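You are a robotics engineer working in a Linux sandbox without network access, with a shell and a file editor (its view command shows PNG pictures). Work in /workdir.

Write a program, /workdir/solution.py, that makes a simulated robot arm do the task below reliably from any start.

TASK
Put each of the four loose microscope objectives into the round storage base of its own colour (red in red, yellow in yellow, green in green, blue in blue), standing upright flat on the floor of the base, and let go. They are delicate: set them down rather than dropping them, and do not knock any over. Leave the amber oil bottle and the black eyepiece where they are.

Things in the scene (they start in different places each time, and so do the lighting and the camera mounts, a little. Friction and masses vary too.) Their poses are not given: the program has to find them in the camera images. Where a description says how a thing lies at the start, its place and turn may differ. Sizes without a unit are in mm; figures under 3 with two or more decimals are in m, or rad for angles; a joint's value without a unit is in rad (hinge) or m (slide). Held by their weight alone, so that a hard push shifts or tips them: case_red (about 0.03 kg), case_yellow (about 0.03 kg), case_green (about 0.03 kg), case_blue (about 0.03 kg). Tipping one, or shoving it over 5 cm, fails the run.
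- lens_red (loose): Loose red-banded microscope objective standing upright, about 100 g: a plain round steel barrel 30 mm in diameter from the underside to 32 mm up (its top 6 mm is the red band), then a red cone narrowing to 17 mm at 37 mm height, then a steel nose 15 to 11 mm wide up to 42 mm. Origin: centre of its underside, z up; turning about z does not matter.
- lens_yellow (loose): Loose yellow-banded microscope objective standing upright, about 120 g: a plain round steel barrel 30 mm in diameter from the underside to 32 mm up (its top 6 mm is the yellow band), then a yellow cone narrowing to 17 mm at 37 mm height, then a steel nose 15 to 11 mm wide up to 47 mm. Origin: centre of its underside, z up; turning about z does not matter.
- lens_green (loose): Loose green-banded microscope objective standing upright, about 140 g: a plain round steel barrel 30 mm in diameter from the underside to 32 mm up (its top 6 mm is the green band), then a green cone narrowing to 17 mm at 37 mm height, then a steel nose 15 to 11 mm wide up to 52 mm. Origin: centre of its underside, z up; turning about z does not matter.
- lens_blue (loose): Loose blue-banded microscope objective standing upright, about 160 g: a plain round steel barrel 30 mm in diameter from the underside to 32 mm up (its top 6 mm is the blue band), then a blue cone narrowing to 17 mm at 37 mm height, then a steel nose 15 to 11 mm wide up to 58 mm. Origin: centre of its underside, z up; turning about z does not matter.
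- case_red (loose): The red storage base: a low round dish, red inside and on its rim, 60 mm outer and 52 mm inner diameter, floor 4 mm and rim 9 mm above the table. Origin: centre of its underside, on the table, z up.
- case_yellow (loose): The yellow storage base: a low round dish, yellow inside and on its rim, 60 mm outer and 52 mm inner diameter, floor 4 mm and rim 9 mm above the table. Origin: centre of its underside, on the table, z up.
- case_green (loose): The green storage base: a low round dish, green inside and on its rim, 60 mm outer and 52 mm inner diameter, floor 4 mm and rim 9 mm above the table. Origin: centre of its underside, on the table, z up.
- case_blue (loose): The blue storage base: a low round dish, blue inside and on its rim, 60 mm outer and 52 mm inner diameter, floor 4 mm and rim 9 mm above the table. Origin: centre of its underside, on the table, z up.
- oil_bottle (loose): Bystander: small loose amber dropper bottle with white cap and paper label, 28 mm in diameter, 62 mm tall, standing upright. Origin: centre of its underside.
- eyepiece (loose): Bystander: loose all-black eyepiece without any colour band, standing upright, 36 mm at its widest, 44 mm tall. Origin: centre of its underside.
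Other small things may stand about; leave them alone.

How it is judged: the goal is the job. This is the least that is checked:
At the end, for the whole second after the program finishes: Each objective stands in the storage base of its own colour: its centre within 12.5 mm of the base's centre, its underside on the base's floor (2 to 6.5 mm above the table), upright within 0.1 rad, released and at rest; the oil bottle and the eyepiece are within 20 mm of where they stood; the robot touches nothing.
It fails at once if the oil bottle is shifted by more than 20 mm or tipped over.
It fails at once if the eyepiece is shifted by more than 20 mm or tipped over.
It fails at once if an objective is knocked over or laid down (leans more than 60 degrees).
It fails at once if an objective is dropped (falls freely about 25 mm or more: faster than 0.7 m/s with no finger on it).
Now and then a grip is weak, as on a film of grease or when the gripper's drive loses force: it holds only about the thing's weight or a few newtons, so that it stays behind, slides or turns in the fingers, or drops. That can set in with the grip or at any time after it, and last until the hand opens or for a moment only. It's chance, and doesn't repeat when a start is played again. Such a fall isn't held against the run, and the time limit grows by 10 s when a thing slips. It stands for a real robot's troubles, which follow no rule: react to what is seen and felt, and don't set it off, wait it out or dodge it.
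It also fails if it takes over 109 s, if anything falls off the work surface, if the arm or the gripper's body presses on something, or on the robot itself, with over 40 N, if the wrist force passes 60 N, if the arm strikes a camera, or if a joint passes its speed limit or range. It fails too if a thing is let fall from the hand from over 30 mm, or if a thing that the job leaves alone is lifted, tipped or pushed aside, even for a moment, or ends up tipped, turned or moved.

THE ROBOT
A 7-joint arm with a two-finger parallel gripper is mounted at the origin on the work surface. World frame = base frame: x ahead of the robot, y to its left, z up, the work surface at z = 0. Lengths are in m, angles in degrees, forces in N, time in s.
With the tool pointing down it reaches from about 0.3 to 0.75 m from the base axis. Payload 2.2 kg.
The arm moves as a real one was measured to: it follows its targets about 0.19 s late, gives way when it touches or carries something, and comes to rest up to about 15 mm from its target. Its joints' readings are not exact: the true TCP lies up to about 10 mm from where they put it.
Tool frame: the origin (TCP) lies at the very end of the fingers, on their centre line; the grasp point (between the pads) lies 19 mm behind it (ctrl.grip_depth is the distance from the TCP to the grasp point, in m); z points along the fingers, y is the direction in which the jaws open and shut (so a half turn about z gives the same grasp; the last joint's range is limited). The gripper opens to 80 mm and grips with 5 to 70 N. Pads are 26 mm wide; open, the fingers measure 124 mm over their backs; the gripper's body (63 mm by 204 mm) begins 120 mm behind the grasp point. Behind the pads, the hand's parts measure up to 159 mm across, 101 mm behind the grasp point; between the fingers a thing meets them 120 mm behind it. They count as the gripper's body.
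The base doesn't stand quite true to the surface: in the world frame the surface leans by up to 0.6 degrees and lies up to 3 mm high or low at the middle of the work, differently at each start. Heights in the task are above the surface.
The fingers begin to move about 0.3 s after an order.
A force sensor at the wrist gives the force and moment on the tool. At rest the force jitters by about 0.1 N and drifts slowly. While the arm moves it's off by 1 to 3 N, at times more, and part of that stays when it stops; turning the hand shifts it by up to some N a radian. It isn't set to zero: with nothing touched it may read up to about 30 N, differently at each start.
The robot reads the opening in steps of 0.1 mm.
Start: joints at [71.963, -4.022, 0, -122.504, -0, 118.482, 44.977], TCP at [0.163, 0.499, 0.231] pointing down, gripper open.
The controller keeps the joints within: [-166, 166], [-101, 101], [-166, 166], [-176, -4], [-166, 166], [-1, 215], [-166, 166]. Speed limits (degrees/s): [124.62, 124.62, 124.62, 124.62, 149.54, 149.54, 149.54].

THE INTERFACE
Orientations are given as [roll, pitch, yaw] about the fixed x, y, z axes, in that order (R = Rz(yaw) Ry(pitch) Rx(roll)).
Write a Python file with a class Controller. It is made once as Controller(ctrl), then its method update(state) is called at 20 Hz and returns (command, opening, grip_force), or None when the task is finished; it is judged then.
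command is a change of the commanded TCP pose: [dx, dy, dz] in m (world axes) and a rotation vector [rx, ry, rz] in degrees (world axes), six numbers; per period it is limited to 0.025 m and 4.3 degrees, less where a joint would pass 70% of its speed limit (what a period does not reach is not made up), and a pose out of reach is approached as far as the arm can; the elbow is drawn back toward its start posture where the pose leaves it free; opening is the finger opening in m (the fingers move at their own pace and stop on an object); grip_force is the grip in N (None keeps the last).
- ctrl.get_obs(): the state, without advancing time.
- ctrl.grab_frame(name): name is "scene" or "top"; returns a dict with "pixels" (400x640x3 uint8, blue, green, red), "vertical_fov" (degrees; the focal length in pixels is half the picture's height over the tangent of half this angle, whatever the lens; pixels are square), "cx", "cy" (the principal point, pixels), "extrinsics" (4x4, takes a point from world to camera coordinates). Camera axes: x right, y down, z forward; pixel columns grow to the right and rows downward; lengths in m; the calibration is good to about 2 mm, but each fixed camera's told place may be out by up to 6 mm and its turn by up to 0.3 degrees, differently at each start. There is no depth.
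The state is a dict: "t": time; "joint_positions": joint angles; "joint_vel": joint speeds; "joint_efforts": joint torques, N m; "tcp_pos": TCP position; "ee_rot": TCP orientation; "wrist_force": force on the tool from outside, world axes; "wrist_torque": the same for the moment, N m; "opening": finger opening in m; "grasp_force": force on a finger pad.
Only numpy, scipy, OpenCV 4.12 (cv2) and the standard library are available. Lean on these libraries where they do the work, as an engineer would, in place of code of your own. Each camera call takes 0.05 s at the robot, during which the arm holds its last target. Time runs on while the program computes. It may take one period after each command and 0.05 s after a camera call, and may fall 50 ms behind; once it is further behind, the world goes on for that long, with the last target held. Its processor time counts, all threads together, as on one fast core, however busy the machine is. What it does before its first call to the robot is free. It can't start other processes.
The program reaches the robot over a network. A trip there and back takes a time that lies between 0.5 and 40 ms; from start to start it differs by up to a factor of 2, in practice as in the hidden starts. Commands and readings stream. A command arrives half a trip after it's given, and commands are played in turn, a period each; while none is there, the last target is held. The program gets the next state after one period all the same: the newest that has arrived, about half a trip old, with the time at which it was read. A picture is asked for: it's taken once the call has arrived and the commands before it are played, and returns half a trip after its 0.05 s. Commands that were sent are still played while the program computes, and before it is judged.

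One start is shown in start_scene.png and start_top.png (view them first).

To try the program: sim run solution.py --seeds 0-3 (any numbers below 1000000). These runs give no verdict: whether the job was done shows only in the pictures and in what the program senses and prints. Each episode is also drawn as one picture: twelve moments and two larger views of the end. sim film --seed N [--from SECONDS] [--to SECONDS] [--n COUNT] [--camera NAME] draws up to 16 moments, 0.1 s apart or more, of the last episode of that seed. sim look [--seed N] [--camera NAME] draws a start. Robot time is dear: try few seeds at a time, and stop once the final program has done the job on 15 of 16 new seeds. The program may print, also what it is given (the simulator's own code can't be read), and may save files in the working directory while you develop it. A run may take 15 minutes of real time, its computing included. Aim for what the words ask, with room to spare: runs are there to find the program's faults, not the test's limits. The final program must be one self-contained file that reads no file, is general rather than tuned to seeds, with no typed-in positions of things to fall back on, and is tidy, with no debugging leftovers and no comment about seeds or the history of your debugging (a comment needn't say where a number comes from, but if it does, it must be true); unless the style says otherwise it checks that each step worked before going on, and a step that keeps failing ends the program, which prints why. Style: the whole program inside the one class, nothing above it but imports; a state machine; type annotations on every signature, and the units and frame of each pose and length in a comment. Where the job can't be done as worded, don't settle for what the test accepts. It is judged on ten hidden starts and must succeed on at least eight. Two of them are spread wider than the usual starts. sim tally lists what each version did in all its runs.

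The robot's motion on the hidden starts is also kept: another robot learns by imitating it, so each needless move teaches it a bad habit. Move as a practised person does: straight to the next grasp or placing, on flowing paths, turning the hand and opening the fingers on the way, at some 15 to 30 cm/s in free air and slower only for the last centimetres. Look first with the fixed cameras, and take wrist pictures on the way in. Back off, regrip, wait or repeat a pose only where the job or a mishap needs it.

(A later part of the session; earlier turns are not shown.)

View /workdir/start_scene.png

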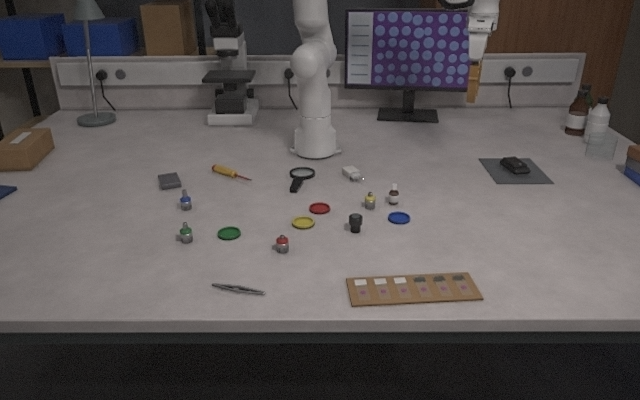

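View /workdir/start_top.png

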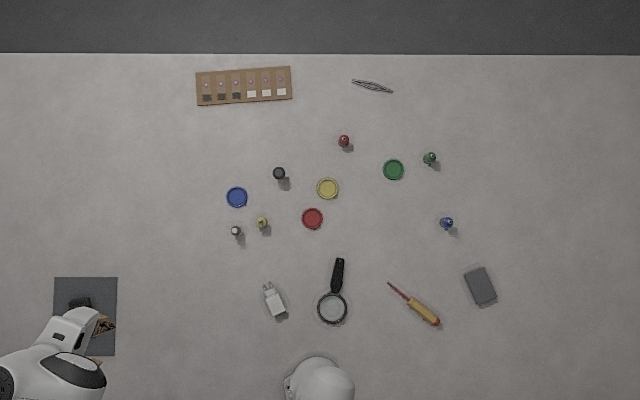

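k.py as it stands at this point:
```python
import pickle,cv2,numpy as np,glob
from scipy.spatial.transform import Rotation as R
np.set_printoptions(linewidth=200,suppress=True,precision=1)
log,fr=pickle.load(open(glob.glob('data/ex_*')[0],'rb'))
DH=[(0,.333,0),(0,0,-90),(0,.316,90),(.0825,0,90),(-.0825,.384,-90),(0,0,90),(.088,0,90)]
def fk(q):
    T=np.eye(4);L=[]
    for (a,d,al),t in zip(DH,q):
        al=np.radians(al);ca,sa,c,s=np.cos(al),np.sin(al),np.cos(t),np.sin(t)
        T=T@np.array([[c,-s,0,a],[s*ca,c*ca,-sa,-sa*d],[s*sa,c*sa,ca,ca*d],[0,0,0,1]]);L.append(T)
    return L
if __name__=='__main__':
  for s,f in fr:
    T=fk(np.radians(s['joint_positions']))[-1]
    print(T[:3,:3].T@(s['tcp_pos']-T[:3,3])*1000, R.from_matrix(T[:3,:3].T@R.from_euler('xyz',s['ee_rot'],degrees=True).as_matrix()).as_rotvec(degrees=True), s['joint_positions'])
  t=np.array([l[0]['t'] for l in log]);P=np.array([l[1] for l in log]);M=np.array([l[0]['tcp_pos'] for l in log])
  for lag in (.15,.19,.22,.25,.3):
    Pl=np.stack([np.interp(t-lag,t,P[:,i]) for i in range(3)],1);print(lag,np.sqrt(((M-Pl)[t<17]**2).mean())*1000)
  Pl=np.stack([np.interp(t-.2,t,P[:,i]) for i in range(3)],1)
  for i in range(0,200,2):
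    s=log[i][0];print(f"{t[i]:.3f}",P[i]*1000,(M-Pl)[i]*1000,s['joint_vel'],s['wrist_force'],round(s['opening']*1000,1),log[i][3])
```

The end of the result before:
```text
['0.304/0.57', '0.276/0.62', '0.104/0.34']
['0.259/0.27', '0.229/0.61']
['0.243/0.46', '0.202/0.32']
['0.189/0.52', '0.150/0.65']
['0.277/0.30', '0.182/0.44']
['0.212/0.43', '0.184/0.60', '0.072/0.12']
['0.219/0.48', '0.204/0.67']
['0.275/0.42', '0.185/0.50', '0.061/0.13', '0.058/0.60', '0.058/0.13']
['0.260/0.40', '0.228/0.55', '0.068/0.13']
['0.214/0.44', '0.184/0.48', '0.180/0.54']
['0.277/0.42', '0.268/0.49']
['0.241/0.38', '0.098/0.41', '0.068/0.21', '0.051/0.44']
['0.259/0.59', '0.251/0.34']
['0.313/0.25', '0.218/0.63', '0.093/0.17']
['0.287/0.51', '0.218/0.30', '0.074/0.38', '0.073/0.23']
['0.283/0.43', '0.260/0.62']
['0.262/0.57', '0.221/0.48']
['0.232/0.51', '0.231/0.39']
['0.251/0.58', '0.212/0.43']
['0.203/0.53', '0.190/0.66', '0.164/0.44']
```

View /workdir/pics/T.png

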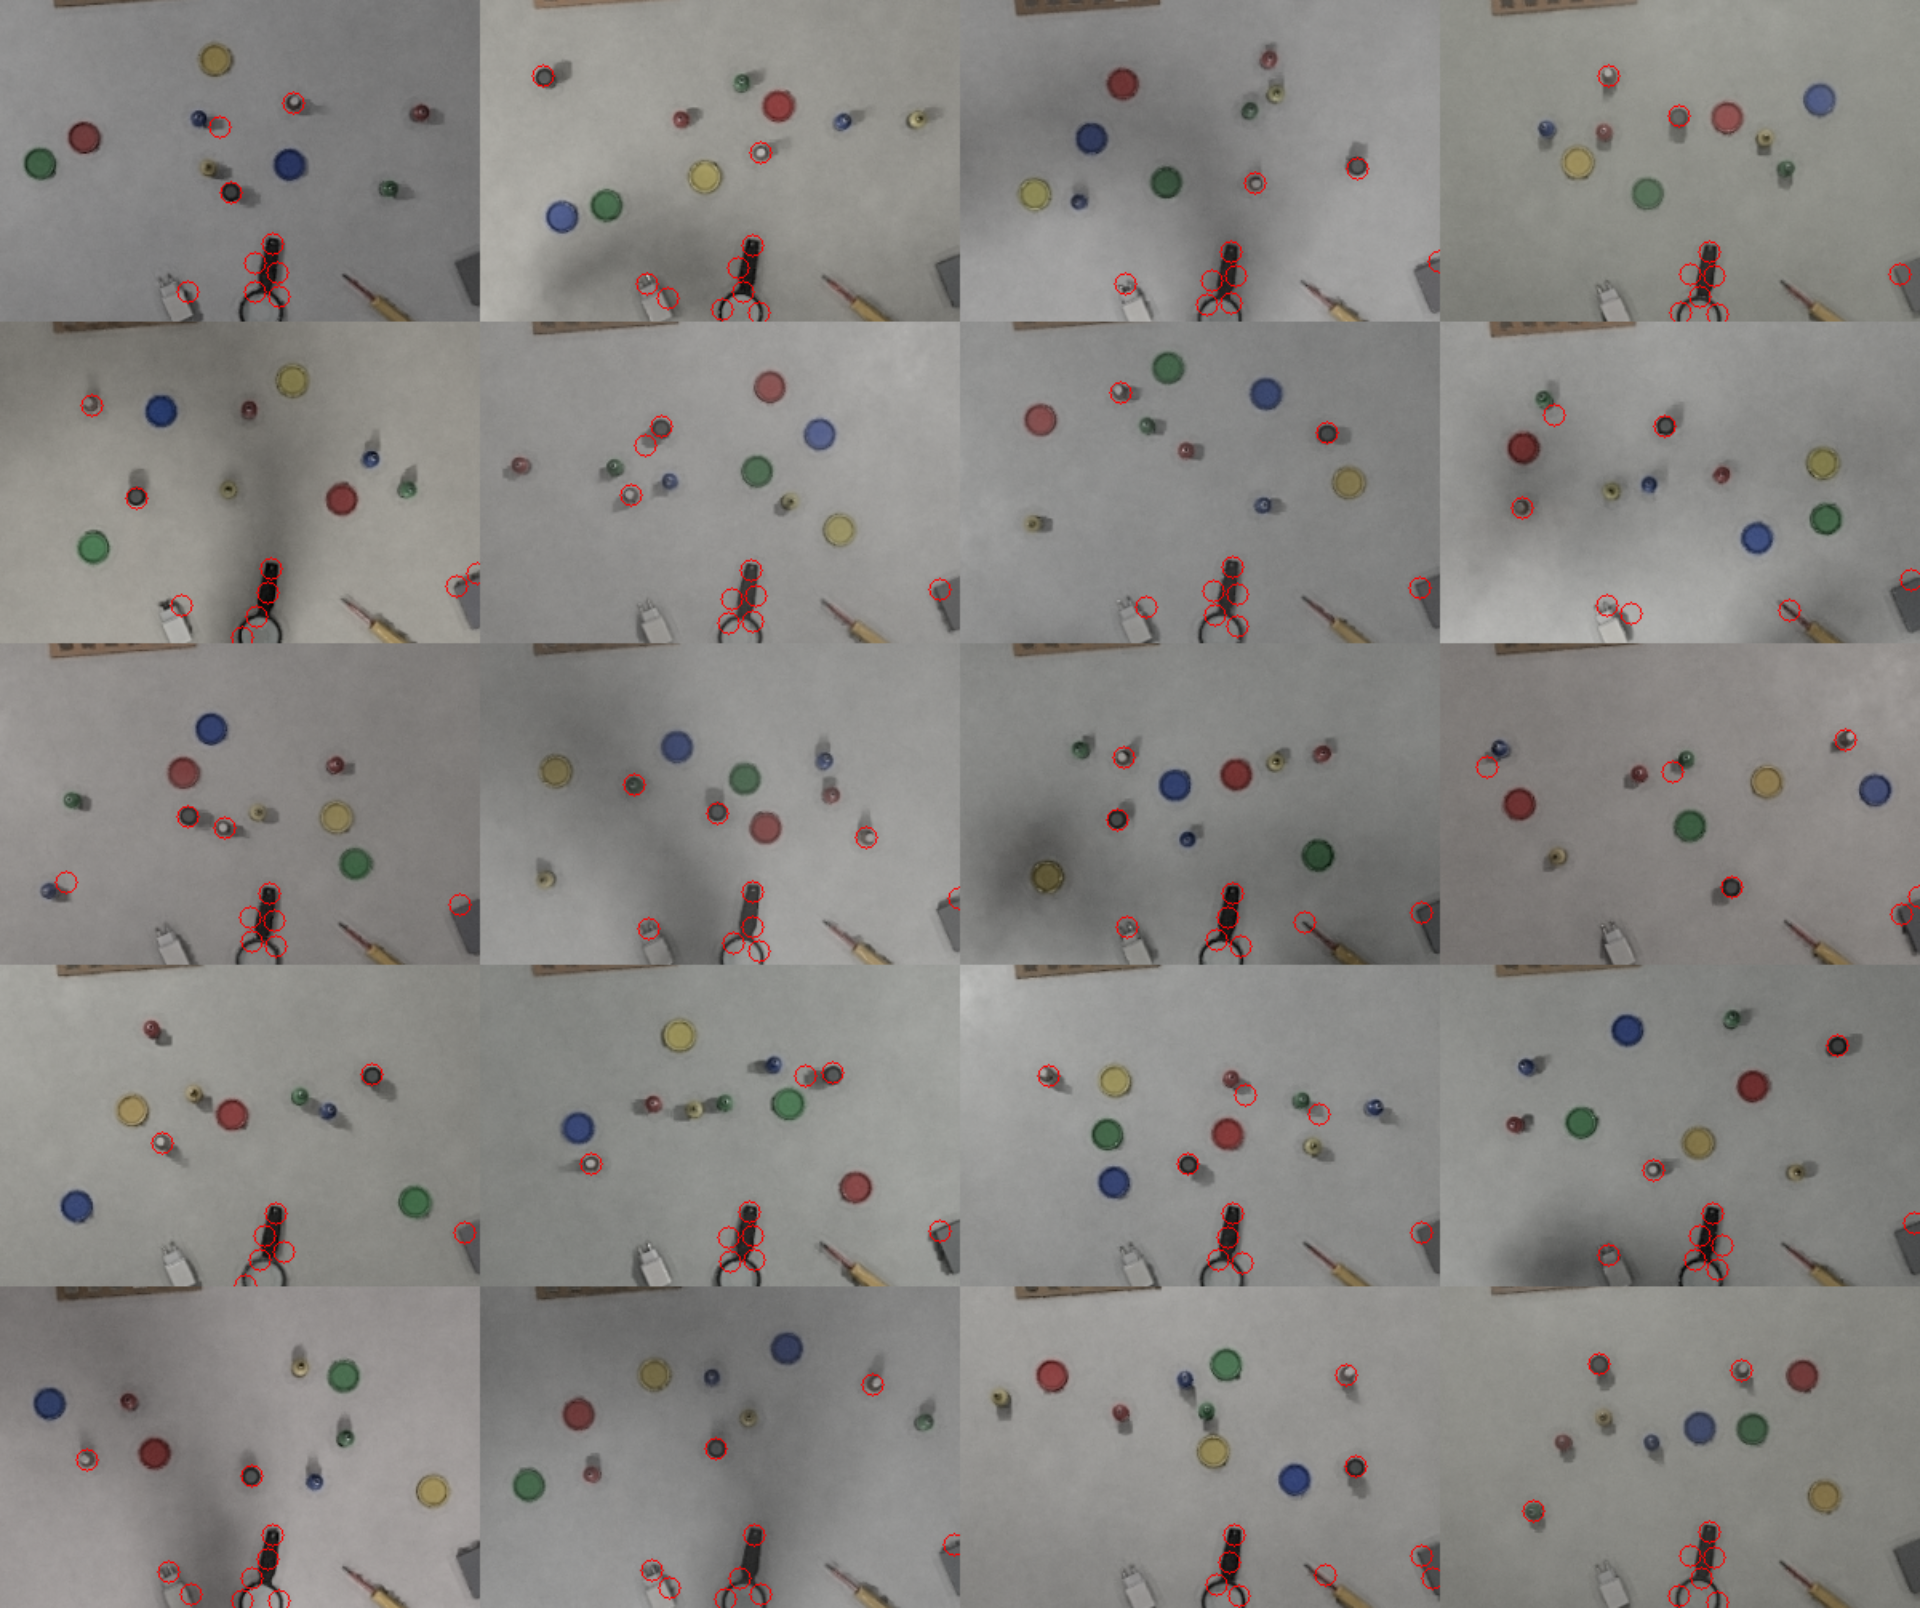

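```bash
cd /workdir; cat > p3.py <<'E'
from k import *
from scipy import ndimage,optimize
np.set_printoptions(precision=2)
def proj(f,P):
    c=P@f['extrinsics'][:3,:3].T+f['extrinsics'][:3,3]; F=200/np.tan(np.radians(f['vertical_fov'])/2)
    return c[...,:2]/c[...,2:]*F+[f['cx'],f['cy']]
# rectified finger views
L=[]
for i,n in ((8,'top'),(8,'scene'),(7,'scene'),(2,'scene')):
    s,f=fr[i];r=R.from_euler('xyz',s['ee_rot'],degrees=True)
    Y,Z=np.meshgrid(np.arange(-.1,.1,.00025),np.arange(-.15,.025,.00025))
    x0=.013 if (i,n)!=(8,'scene') else 0
    P=s['tcp_pos']+r.apply(np.stack([0*Y+x0,Y,Z],-1).reshape(-1,3)).reshape(*Y.shape,3)
    im=cv2.remap(f[n]['pixels'],proj(f[n],P).astype(np.float32),None,cv2.INTER_CUBIC)
    im=cv2.convertScaleAbs(im,alpha=1.5)
    im[::40,::2]=(255,0,0);im[::2,::40]=(255,0,0);L.append(im)
cv2.imwrite('pics/z.png',np.vstack([np.hstack(L[:2]),np.hstack(L[2:])]))
# cap
for i,(s,f) in enumerate(fr):
    T=fk(np.radians(s['joint_positions']))[-1]
    g=f['top']['pixels'].mean(2).astype(np.float32)
    u=proj(f['top'],T[:3,3]-.07*T[:3,2])
    m=cv2.morphologyEx((g<85).astype(np.uint8),cv2.MORPH_OPEN,np.ones((5,5)))
    cs=[c for c in cv2.findContours(m,0,1)[0] if len(c)>30]
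    c=min(cs,key=lambda c:np.linalg.norm(c.mean((0,1))-u));e=cv2.fitEllipse(c)
    print(i,u,np.array(e[0])-u,np.array(e[1]),(proj(f['top'],T[:3,3]-.08*T[:3,2])-u),(f['top']['extrinsics']@np.r_[T[:3,3]-.07*T[:3,2],1])[2]/474.7*1000)
E
python3 p3.py
```

View /workdir/pics/z.png

```text
0 [ -7.04 397.11] [ 78.39 -20.19] [21.23 73.06] [-4.45  2.22] 1.5458795304593185
1 [181.55 214.54] [ 0.82 -5.72] [28.66 33.33] [-1.61 -0.28] 1.8676753124481844
2 [262.01 128.08] [ 0.02 -2.87] [32.26 34.15] [-0.62 -1.1 ] 1.9188587005878195
3 [262.72 127.29] [-0.27 -2.91] [32.27 33.96] [-0.54 -1.12] 1.9201414421546676
4 [314.38 208.52] [ 0.02 -2.48] [33.54 34.75] [-0.07 -0.4 ] 1.894019137680506
5 [446.04 229.62] [-0.05 -1.4 ] [33.46 36.07] [ 1.4  -0.07] 1.8815191301190444
6 [418.18 126.91] [ 0.15 -2.22] [32.13 34.84] [ 1.16 -1.1 ] 1.915126023336672
7 [316.38 241.34] [ 2.45 -2.59] [25.82 37.03] [0.03 2.17] 1.9600932363303039
8 [316.5  337.74] [-0.73 -1.38] [17.86 32.9 ] [0.07 5.52] 1.8456692356618516
9 [273.05 112.19] [ 0.06 -3.95] [35.46 40.42] [-1.61 -1.48] 1.6420601036438425
```

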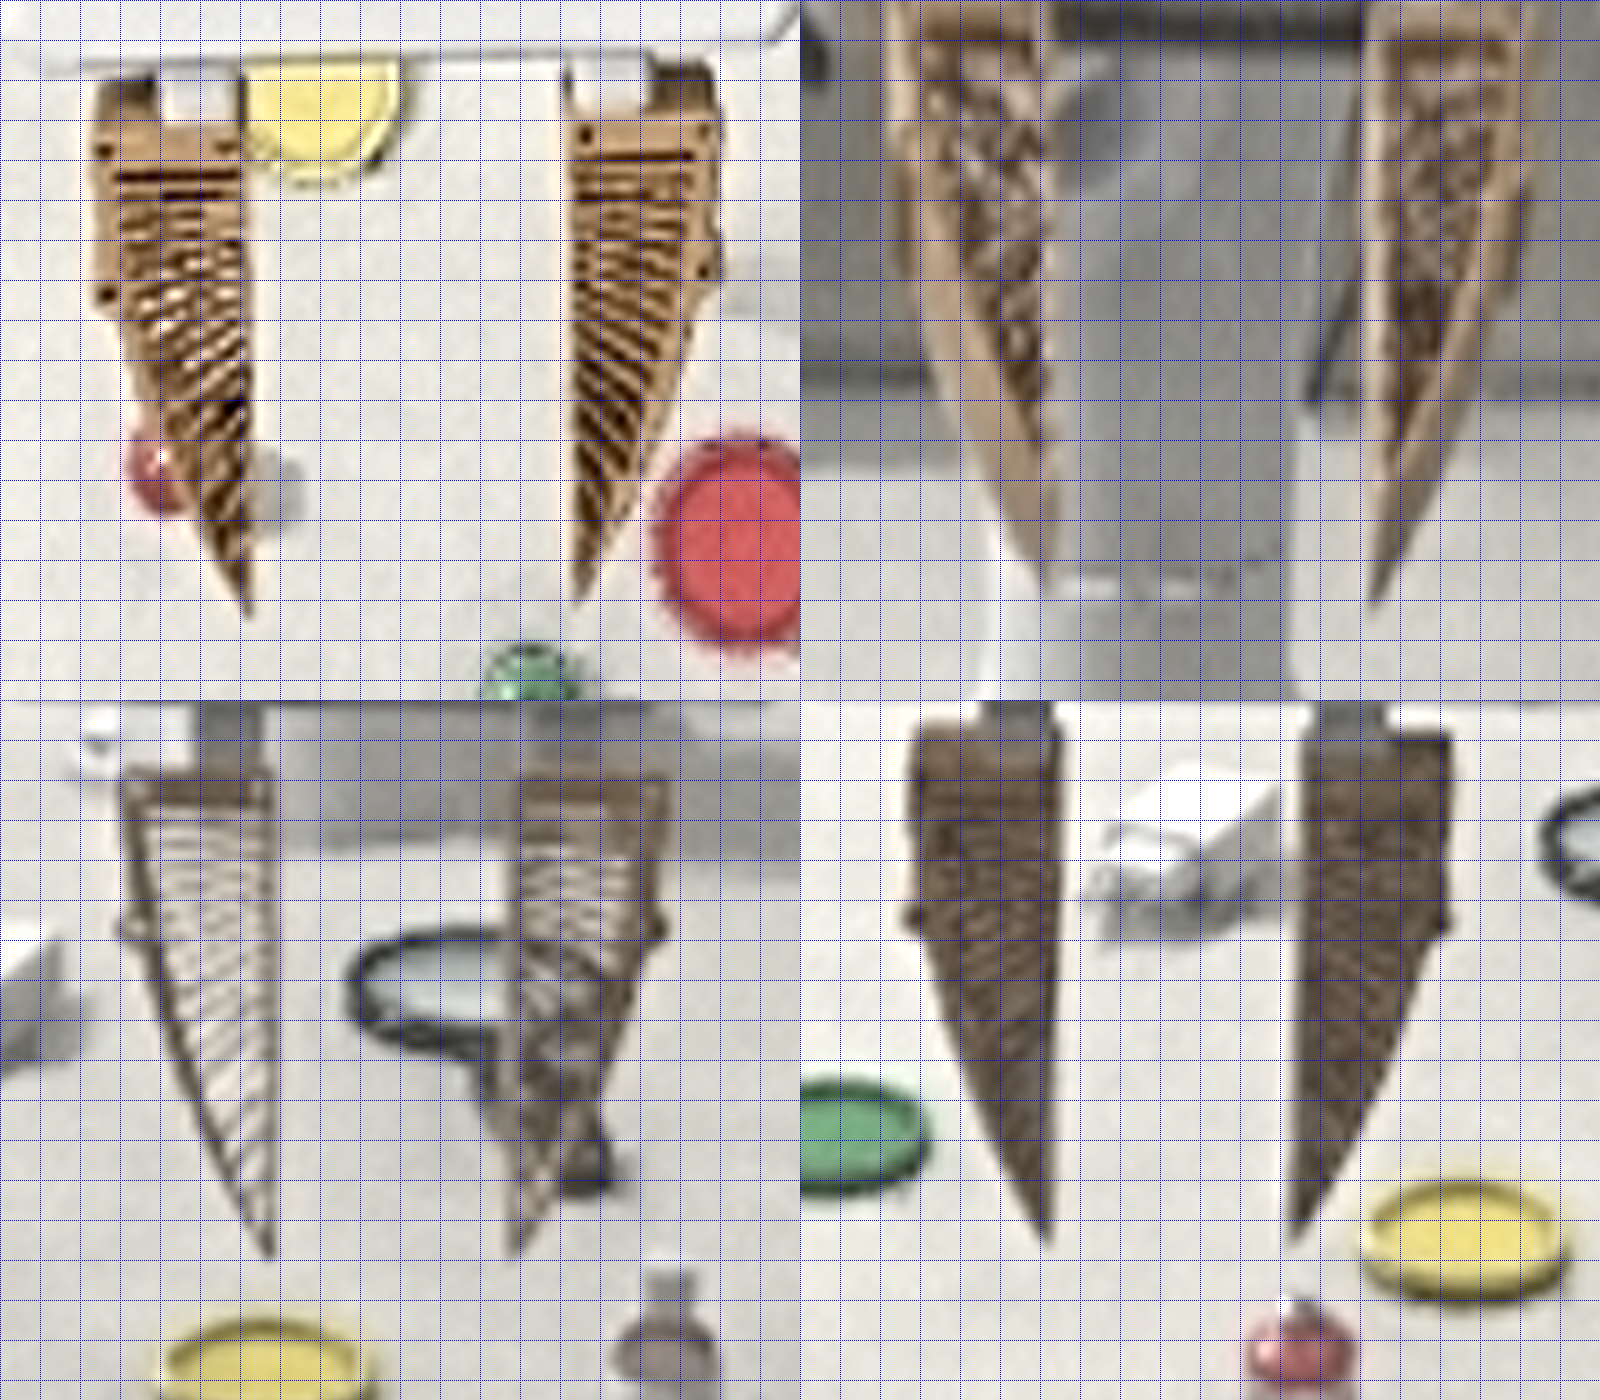

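```bash
cd /workdir; cat > core.py <<'E'
import cv2
import numpy as np
from scipy.spatial.transform import Rotation


class Controller:
    HUES = {"red": 358.0, "yellow": 48.0, "green": 133.0, "blue": 226.0}  # degrees
    COLOURED = {"lens": ((0.015, 0.026), (0.015, 0.032), (0.0085, 0.037)),
                "dish": ((0.030, 0.009), (0.030, 0.004))}
    FINGER = np.array([[0.0, 0.0015], [0.02, 0.012], [0.04, 0.0205], [0.06, 0.0275],
                       [0.075, 0.032], [0.115, 0.038]])
    PAD_WIDTH = 0.026
    LINKS = ((0, 0.333, 0), (0, 0, -90), (0, 0.316, 90), (0.0825, 0, 90),
             (-0.0825, 0.384, -90), (0, 0, 90), (0.088, 0, 90))
    CAP_RADIUS = 0.032
    CAP_BEHIND = 0.385
    CAP_OUT = 0.0
    CAMERA = {"top": slice(0, 8), "scene": slice(8, 16)}
    JOINTS = slice(16, 23)
    TABLE = slice(23, 26)

    def __init__(self, ctrl):
        self.ctrl = ctrl
        self.things = [(k, c) for k in self.COLOURED for c in self.HUES]
        camera = [0.0035] * 3 + [np.radians(0.17)] * 3 + [0.002, 0.005]
        spread = camera * 2 + [np.radians(0.2)] * 7 + [0.002, 0.006, 0.006] + [0.05] * 16
        self.x = np.zeros(len(spread))
        self.cov = np.diag(np.square(spread))
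        self.frames = {}

    def slot(self, thing):
        i = self.TABLE.stop + 2 * self.things.index(thing)
        return slice(i, i + 2)

    def on_table(self, xy, height, x=None):
        level, *slope = (self.x if x is None else x)[self.TABLE]
        return np.array([*xy, height + level + np.dot(slope, xy - np.array([0.5, 0.0]))])

    def project(self, name, points, x=None):
        frame, error = self.frames[name], (self.x if x is None else x)[self.CAMERA[name]]
        told = frame["extrinsics"]
        p = (points @ told[:3, :3].T + told[:3, 3] + error[:3]) @ cv2.Rodrigues(error[3:6])[0].T
        ray = p[..., :2] / p[..., 2:]
        focal = frame["pixels"].shape[0] / 2 / np.tan(np.radians(frame["vertical_fov"]) / 2)
        zoom = 1 + error[6] + error[7] * (ray ** 2).sum(-1, keepdims=True)
        return ray * focal * zoom + [frame["cx"], frame["cy"]]

    def back_project(self, name, pixel, height):
        xy = np.array([[0.2, -0.4], [0.2, 0.4], [0.8, 0.4], [0.8, -0.4]])
        seen = self.project(name, np.array([self.on_table(p, height) for p in xy]))
        warp = cv2.getPerspectiveTransform(np.float32(seen), np.float32(xy))
        return cv2.perspectiveTransform(np.reshape(pixel, (1, 1, 2)).astype(float), warp)[0, 0]

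    def joint_axes(self, joints):
        pose, origins, axes = np.eye(4), [], []
        for (a, d, twist), angle in zip(self.LINKS, np.radians(joints)):
            ct, st, c, s = np.cos(np.radians(twist)), np.sin(np.radians(twist)), np.cos(angle), np.sin(angle)
            pose = pose @ [[c, -s, 0, a], [s * ct, c * ct, -st, -st * d], [s * st, c * st, ct, ct * d], [0, 0, 0, 1]]
            origins.append(pose[:3, 3])
            axes.append(pose[:3, 2])
        return np.array(origins), np.array(axes)

    def lever(self, joints, point):
        origins, axes = self.joint_axes(joints)
        return np.cross(axes, point - origins).T

    def fuse(self, model, seen, noise):
        guess = model(self.x)
        slope = np.array([model(self.x + d) - guess for d in 1e-5 * np.eye(len(self.x))]).T / 1e-5
        miss, weight = seen - guess, np.linalg.inv(slope @ self.cov @ slope.T + noise)
        self.last = (miss, miss @ weight @ miss)
        if miss @ weight @ miss > 20:
            return False
        gain = self.cov @ slope.T @ weight
        self.x = self.x + gain @ miss
        self.cov = self.cov - gain @ slope @ self.cov
        self.cov = (self.cov + self.cov.T) / 2
        return True

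    @staticmethod
    def flatten(pixels):
        small = cv2.medianBlur(cv2.resize(pixels, None, fx=0.25, fy=0.25, interpolation=cv2.INTER_AREA), 15)
        table = cv2.resize(cv2.GaussianBlur(np.float32(small), (0, 0), 1), pixels.shape[1::-1])
        return np.float32(pixels) / np.maximum(table, 20)

    def colour_map(self, flat, colour):
        hue, saturation, value = cv2.split(cv2.cvtColor(cv2.GaussianBlur(flat, (0, 0), 0.7), cv2.COLOR_BGR2HSV))
        off = np.abs((hue - self.HUES[colour] + 180) % 360 - 180)
        return saturation * value * (off < (22 if colour in ("red", "yellow") else 45))

    def rings(self, kind, foot):
        a = np.linspace(0, 2 * np.pi, 24, endpoint=False)
        return np.concatenate([foot + np.c_[r * np.cos(a), r * np.sin(a), np.full(24, h)] for r, h in self.COLOURED[kind]])

    @staticmethod
    def hull(points):
        m = cv2.moments(cv2.convexHull(np.float32(points)))
        return np.array([m["m10"], m["m01"]]) / max(m["m00"], 1e-6), np.ptp(points, axis=0), m["m00"]

    def blobs(self, strength):
        count, labels, stats, _ = cv2.connectedComponentsWithStats(np.uint8(strength > 0.05))
        found = []
        for i in range(1, count):
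            left, top, width, height, area = stats[i]
            if area < 15 or max(width, height) > 45 or min(left, top) < 2:
                continue
            box = np.s_[top - 2:top + height + 2, left - 2:left + width + 2]
            own = labels[box] == i
            patch = cv2.resize(strength[box] * cv2.dilate(np.uint8(own), None), None, fx=4, fy=4)
            rows, columns = np.nonzero(patch > 0.5 * np.percentile(strength[box][own], 80))
            found.append((np.c_[columns, rows] + 0.5) / 4 - 0.5 + [left - 2, top - 2])
        return found

    def match_outline(self, image, points, normals, reach):
        smooth = cv2.GaussianBlur(image, (0, 0), 0.7)
        slope = np.dstack([cv2.Sobel(smooth, cv2.CV_32F, 1, 0), cv2.Sobel(smooth, cv2.CV_32F, 0, 1)]) / 8
        shift = np.zeros(2)
        for span, step in ((reach, 1.0), (1.0, 0.125)):
            steps = np.arange(-span, span + step / 2, step)
            shifts = shift + np.stack(np.meshgrid(steps, steps), -1).reshape(-1, 2)
            sampled = cv2.remap(slope, np.float32(shifts[:, None] + points), None, cv2.INTER_CUBIC)
            score = np.tanh((sampled * normals).sum(-1) / 0.25).mean(1)
            shift = shifts[score.argmax()]
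        return shift, score.max()

    @staticmethod
    def outline(corners):
        hull = cv2.convexHull(np.float32(corners))[:, 0]
        points, normals = [], []
        for a, b in zip(hull, np.roll(hull, -1, 0)):
            length = np.linalg.norm(b - a)
            count = int(round(length))
            points += [a + (b - a) * (k + 0.5) / count for k in range(count)]
            normals += [[(b - a)[1] / length, (a - b)[0] / length]] * count
        return hull, np.array(points), np.array(normals)

    def see_fingers(self, pixels, s):
        hand = Rotation.from_euler("xyz", s["ee_rot"], degrees=True)
        middle = s["tcp_pos"] + hand.apply([0, 0, -0.04])
        lever = self.lever(s["joint_positions"], middle)
        tcp = s["tcp_pos"] + lever @ self.x[self.JOINTS]
        corners = np.array([[edge * self.PAD_WIDTH / 2, s["opening"] / 2 + back * thickness, -depth]
                            for depth, thickness in self.FINGER for back in (0, 1) for edge in (-1, 1)])
        fingers = [self.outline(self.project("scene", tcp + hand.apply(corners * [1, side, 1]))) for side in (-1, 1)]
        edges = np.array([[*p, *n] for (_, points, normals), (other, _, _) in zip(fingers, fingers[::-1])
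                          for p, n in zip(points, normals)
                          if n[1] > -0.5 and cv2.pointPolygonTest(other, (float(p[0]), float(p[1])), True) < -1.5])
        blue = np.float32(pixels[..., 0]) / np.maximum(self.frames["scene"]["pixels"][..., 0], 20)
        shift, score = self.match_outline(np.minimum(blue, 1.0), edges[:, :2], edges[:, 2:], 9)
        model = lambda x: self.project("scene", middle + lever @ x[self.JOINTS], x)
        noise = 0.25 ** 2 * np.eye(2) + np.linalg.inv(edges[:, 2:].T @ edges[:, 2:])
        self.dbg = (edges[:, :2] + shift, score, model(self.x) + shift, model)
        return score > 0.25 and self.fuse(model, model(self.x) + shift, noise)

    def see_cap(self, pixels, s):
        hand = Rotation.from_euler("xyz", s["ee_rot"], degrees=True)
        centre = s["tcp_pos"] + hand.apply([0, 0, -self.CAP_BEHIND])
        lever = self.lever(s["joint_positions"], centre)
        a = np.linspace(0, 2 * np.pi, 24, endpoint=False)
        ring = hand.apply(self.CAP_RADIUS * np.c_[np.cos(a), np.sin(a), 0 * a])
        _, points, normals = self.outline(self.project("top", centre + lever @ self.x[self.JOINTS] + ring))
        grey = np.float32(cv2.cvtColor(pixels, cv2.COLOR_BGR2GRAY))
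        shift, score = self.match_outline(grey / grey.mean(), points, normals, 12)
        model = lambda x: self.project("top", centre + lever @ x[self.JOINTS], x)
        self.dbg = (points + shift, score, model(self.x) + shift, model)
        return score > 0.25 and self.fuse(model, model(self.x) + shift, 0.4 ** 2 * np.eye(2))

    def misfit(self, name, kind, blob, foot):
        centre, size, area = self.hull(blob)
        model_centre, model_size, model_area = self.hull(self.project(name, self.rings(kind, foot)))
        return centre - model_centre, size - model_size, area / model_area

    def survey(self, log):
        flat = {n: self.flatten(f["pixels"]) for n, f in self.frames.items()}
        for name in ("top", "scene"):
            for colour in self.HUES:
                blobs = self.blobs(self.colour_map(flat[name], colour))
                for kind in self.COLOURED:
                    slot, height = self.slot((kind, colour)), self.COLOURED[kind][1][1]
                    options = []
                    for blob in blobs:
                        xy = self.back_project(name, blob.mean(0), height) if name == "top" else self.x[slot]
                        shift, size, area = self.misfit(name, kind, blob, self.on_table(xy, 0))
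                        if 0.25 < np.hypot(*xy) < 0.82 and xy[0] > 0.15 and np.abs(shift).max() < 9:
                            options.append((np.abs(size).max(), xy, shift, size, area))
                    options.sort(key=lambda o: o[0])
                    if not options:
                        log.append((name, kind, colour, None)); continue
                    bad, xy, shift, size, area = options[0]
                    self.x[slot] = xy
                    model = lambda x: self.project(name, self.on_table(x[slot], height, x), x)
                    seen = model(self.x) + shift
                    ok = (name == "top" or bad < 2) and self.fuse(model, seen, 0.25 ** 2 * np.eye(2))
                    log.append((name, kind, colour, (size, area, ok, model, seen, options[1][0] if options[1:] else 99)))
E
cat > t1.py <<'E'
import pickle,glob,time,numpy as np,cv2
from core import Controller
np.set_printoptions(linewidth=200,suppress=True,precision=2)
A={}
for p in sorted(glob.glob('data/cap*')):
    fr,s=pickle.load(open(p,'rb'));c=Controller(None);c.frames={n:f[0] for n,f in fr.items()};log=[]
    t=time.time();c.survey(log);t=time.time()-t
    print(p,round(t,2),[(l[:3],l[3] and l[3][0]) for l in log if l[3] is None or not l[3][2]],min(l[3][5] for l in log if l[3] and l[0]=='top'))
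    for l in log:
        if l[3] and l[3][2]:A.setdefault(l[:3],[]).append([*l[3][0],l[3][1],*(l[3][4]-l[3][3](c.x))])
for k,v in A.items():print(k,np.mean(v,0),np.std(v,0),np.abs(v).max(0))
log,fr=pickle.load(open(glob.glob('data/ex_*')[0],'rb'))
c=Controller(None);c.frames=fr[0][1];c.survey([]);L=[]
for s,f in fr[1:8]:
    for n,fn in(('scene',c.see_fingers),('top',c.see_cap)):
        t=time.time();ok=fn(f[n]['pixels'],s);t=time.time()-t
        print(n,ok,c.dbg[1].round(2),c.last,round(t,3))
        u=c.dbg[0].mean(0).astype(int)-35;im=cv2.resize(f[n]['pixels'][u[1]:u[1]+70,u[0]:u[0]+70],None,fx=7,fy=7,interpolation=cv2.INTER_CUBIC)
        for q in c.dbg[0]:cv2.circle(im,tuple(((q-u+.5)*7).astype(int)),1,(0,255,0),-1)
        L.append(im)
print(np.degrees(c.x[c.JOINTS]),c.x[:16]*1000,c.x[c.TABLE]*1000)
L+=[L[0]*0]*2
cv2.imwrite('pics/z.png',np.vstack([np.hstack(L[i:i+4]) for i in range(0,16,4)]))
E
python3 t1.py
```

View /workdir/pics/z.png

```text
data/cap0.pkl 0.15 [(('scene', 'dish', 'green'), array([-2.34, -1.28])), (('scene', 'dish', 'blue'), array([-3.1 , -0.44]))] 1.0099907922627835
data/cap1.pkl 0.15 [(('scene', 'dish', 'green'), array([-2.05, -1.11]))] 1.9560365907908306
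data/cap10518.pkl 0.13 [] 2.872363125307089
data/cap12074.pkl 0.15 [(('scene', 'dish', 'yellow'), None)] 0.9497683440096125
data/cap13288.pkl 0.16 [(('scene', 'dish', 'green'), array([-2.09, -1.82])), (('scene', 'dish', 'blue'), array([-2.23, -2.74]))] 1.4805368743073473
data/cap19437.pkl 0.15 [(('scene', 'dish', 'yellow'), None)] 1.2946007816007068
data/cap19881.pkl 0.15 [(('scene', 'dish', 'yellow'), array([-2.28, -0.38])), (('scene', 'dish', 'green'), array([-1.96, -2.01]))] 3.739969542211668
data/cap2.pkl 0.17 [(('scene', 'dish', 'red'), array([-2.55, -0.46])), (('scene', 'dish', 'green'), array([-2.05, -1.16]))] 3.9589852875213865
data/cap23215.pkl 0.16 [] 3.818382478638682
data/cap23290.pkl 0.16 [] 4.165040767331675
data/cap2665.pkl 0.15 [] 4.337089271706418
data/cap2805.pkl 0.14 [(('scene', 'dish', 'green'), array([-2.1 , -0.99])), (('scene', 'dish', 'blue'), array([-2.79, -1.14]))] 1.3488498109450688
data/cap3.pkl 0.15 [] 8.806357228925293
data/cap3469.pkl 0.17 [(('scene', 'dish', 'green'), array([-5.88, -1.41]))] 1.23457880295922
data/cap37009.pkl 0.15 [(('scene', 'lens', 'red'), array([ 8.74, 10.46])), (('scene', 'dish', 'red'), array([-0.93,  7.23]))] 3.9262740733072405
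data/cap4.pkl 0.17 [(('scene', 'dish', 'green'), array([-2.06, -1.42])), (('scene', 'dish', 'blue'), array([-2.14, -1.89]))] 2.7864390827537022
data/cap5.pkl 0.14 [(('scene', 'dish', 'green'), array([-2.31, -2.72])), (('scene', 'dish', 'blue'), array([-2.05, -1.74]))] 2.0099326359026577
data/cap6.pkl 0.15 [(('scene', 'dish', 'green'), array([-2.17, -1.69])), (('scene', 'dish', 'blue'), array([-1.62, -2.39]))] 3.9926911840282173
data/cap7.pkl 0.17 [(('scene', 'dish', 'green'), array([-2.24, -0.96]))] 4.470824799368529
data/cap9167.pkl 0.17 [] 3.125588300121393
('top', 'lens', 'red') [  0.79   0.9    1.2  -14.88 -43.25] [ 0.22  0.19  0.03 96.3  23.27] [  1.16   1.23   1.25 193.52  90.68]
('top', 'dish', 'red') [ -1.23  -1.16   0.91 -14.28 -38.52] [ 0.21  0.23  0.01 77.41 31.73] [  1.58   1.59   0.93 177.13  89.56]
('top', 'lens', 'yellow') [  0.89   0.97   1.22  -2.23 -24.05] [ 0.21  0.29  0.04 80.27 28.06] [  1.28   1.44   1.3  172.37  77.14]
('top', 'dish', 'yellow') [ -0.86  -0.95   0.91 -18.59 -16.11] [  0.2    0.15   0.06 114.5   50.21] [  1.25   1.19   0.95 198.11 106.19]
('top', 'lens', 'green') [  0.14   0.28   1.07   7.53 -37.91] [ 0.46  0.47  0.07 93.87 32.17] [  0.86   0.98   1.18 194.63 120.09]
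('top', 'dish', 'green') [ -1.43  -1.36   0.89  -1.34 -16.03] [  0.25   0.28   0.01 100.02  39.46] [  1.9    2.09   0.91 174.96 117.02]
('top', 'lens', 'blue') [  0.31   0.61   1.11  -4.78 -30.26] [ 0.56  0.43  0.07 71.72 30.43] [  1.28   1.26   1.21 155.03  89.58]
('top', 'dish', 'blue') [ -1.38  -1.36   0.89  -8.65 -33.95] [  0.21   0.24   0.01 146.3   54.05] [  1.69   1.75   0.92 268.71 111.57]
('scene', 'lens', 'red') [-0.23 -0.68  0.93 12.   -7.28] [  0.27   0.36   0.05 108.33  22.94] [  0.64   1.56   1.02 214.18  52.12]
('scene', 'dish', 'red') [-1.4  -0.82  0.89  4.74 -1.07] [  0.28   0.38   0.04 123.99  21.14] [  2.     1.62   0.97 246.02  33.53]
('scene', 'lens', 'yellow') [  0.07  -0.29   1.    -6.   -15.73] [  0.19   0.43   0.04 123.24  24.17] [  0.51   1.03   1.08 244.08  61.33]
('scene', 'dish', 'yellow') [ -1.12  -0.4    0.93 -19.79  -0.17] [ 0.3   0.49  0.03 91.16 24.23] [  1.59   1.4    1.   261.41  41.86]
('scene', 'lens', 'green') [ -0.44  -0.39   0.93 -15.67  -8.19] [  0.4    0.55   0.07 114.71  22.27] [  1.79   1.84   1.05 209.74  38.06]
('scene', 'lens', 'blue') [  0.06   0.41   1.08  -2.82 -11.87] [  0.28   0.53   0.08 130.23  21.29] [  0.89   1.42   1.25 265.23  54.92]
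('scene', 'dish', 'blue') [-1.56 -0.88  0.87  0.02  0.  ] [0.19 0.5  0.03 0.1  0.1 ] [1.92 1.88 0.92 0.24 0.2 ]
('scene', 'dish', 'green') [ -1.66  -0.84   0.86 -39.3  -13.1 ] [ 0.19  0.51  0.04 90.48 16.76] [  1.85   1.91   0.91 212.05  46.32]
scene True 0.66 (array([ 1.75, -0.75]), np.float64(1.3821266983998763)) 0.014
top True 0.73 (array([ 1.88, -1.62]), np.float64(3.6885688942861994)) 0.008
scene True 0.63 (array([1.62, 0.  ]), np.float64(7.202932053592565)) 0.01
top True 0.77 (array([1.38, 0.25]), np.float64(4.663758627627192)) 0.008
scene True 0.37 (array([-1.,  0.]), np.float64(7.537938257918839)) 0.008
top True 0.79 (array([0.12, 0.12]), np.float64(0.11506805148627411)) 0.008
scene True 0.55 (array([ 0.88, -0.5 ]), np.float64(5.250134034326867)) 0.008
top True 0.64 (array([0.25, 0.25]), np.float64(0.4402599823930085)) 0.007
scene False 0.48 (array([ 0.25, -4.  ]), np.float64(69.40003328723625)) 0.01
top True 0.65 (array([0.38, 0.38]), np.float64(0.6517586631157479)) 0.007
scene True 0.57 (array([1.  , 0.88]), np.float64(7.381945193607654)) 0.011
top True 0.77 (array([ 0.25, -0.5 ]), np.float64(1.2591412718346613)) 0.008
scene False 0.33 (array([-1.  ,  1.75]), np.float64(24.739069475593134)) 0.01
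top False 0.44 (array([-0.12,  2.25]), np.float64(23.450449954462737)) 0.007
[-0.05 -0.08  0.03 -0.12  0.49 -0.24  0.  ] [ 4.04 -3.13 -0.72  1.09 -6.26  2.14 -0.13  0.28  2.39 -3.79  0.64  5.56  1.9  -1.74 -0.1  -0.12] [-0.86 -2.13  5.06]
```

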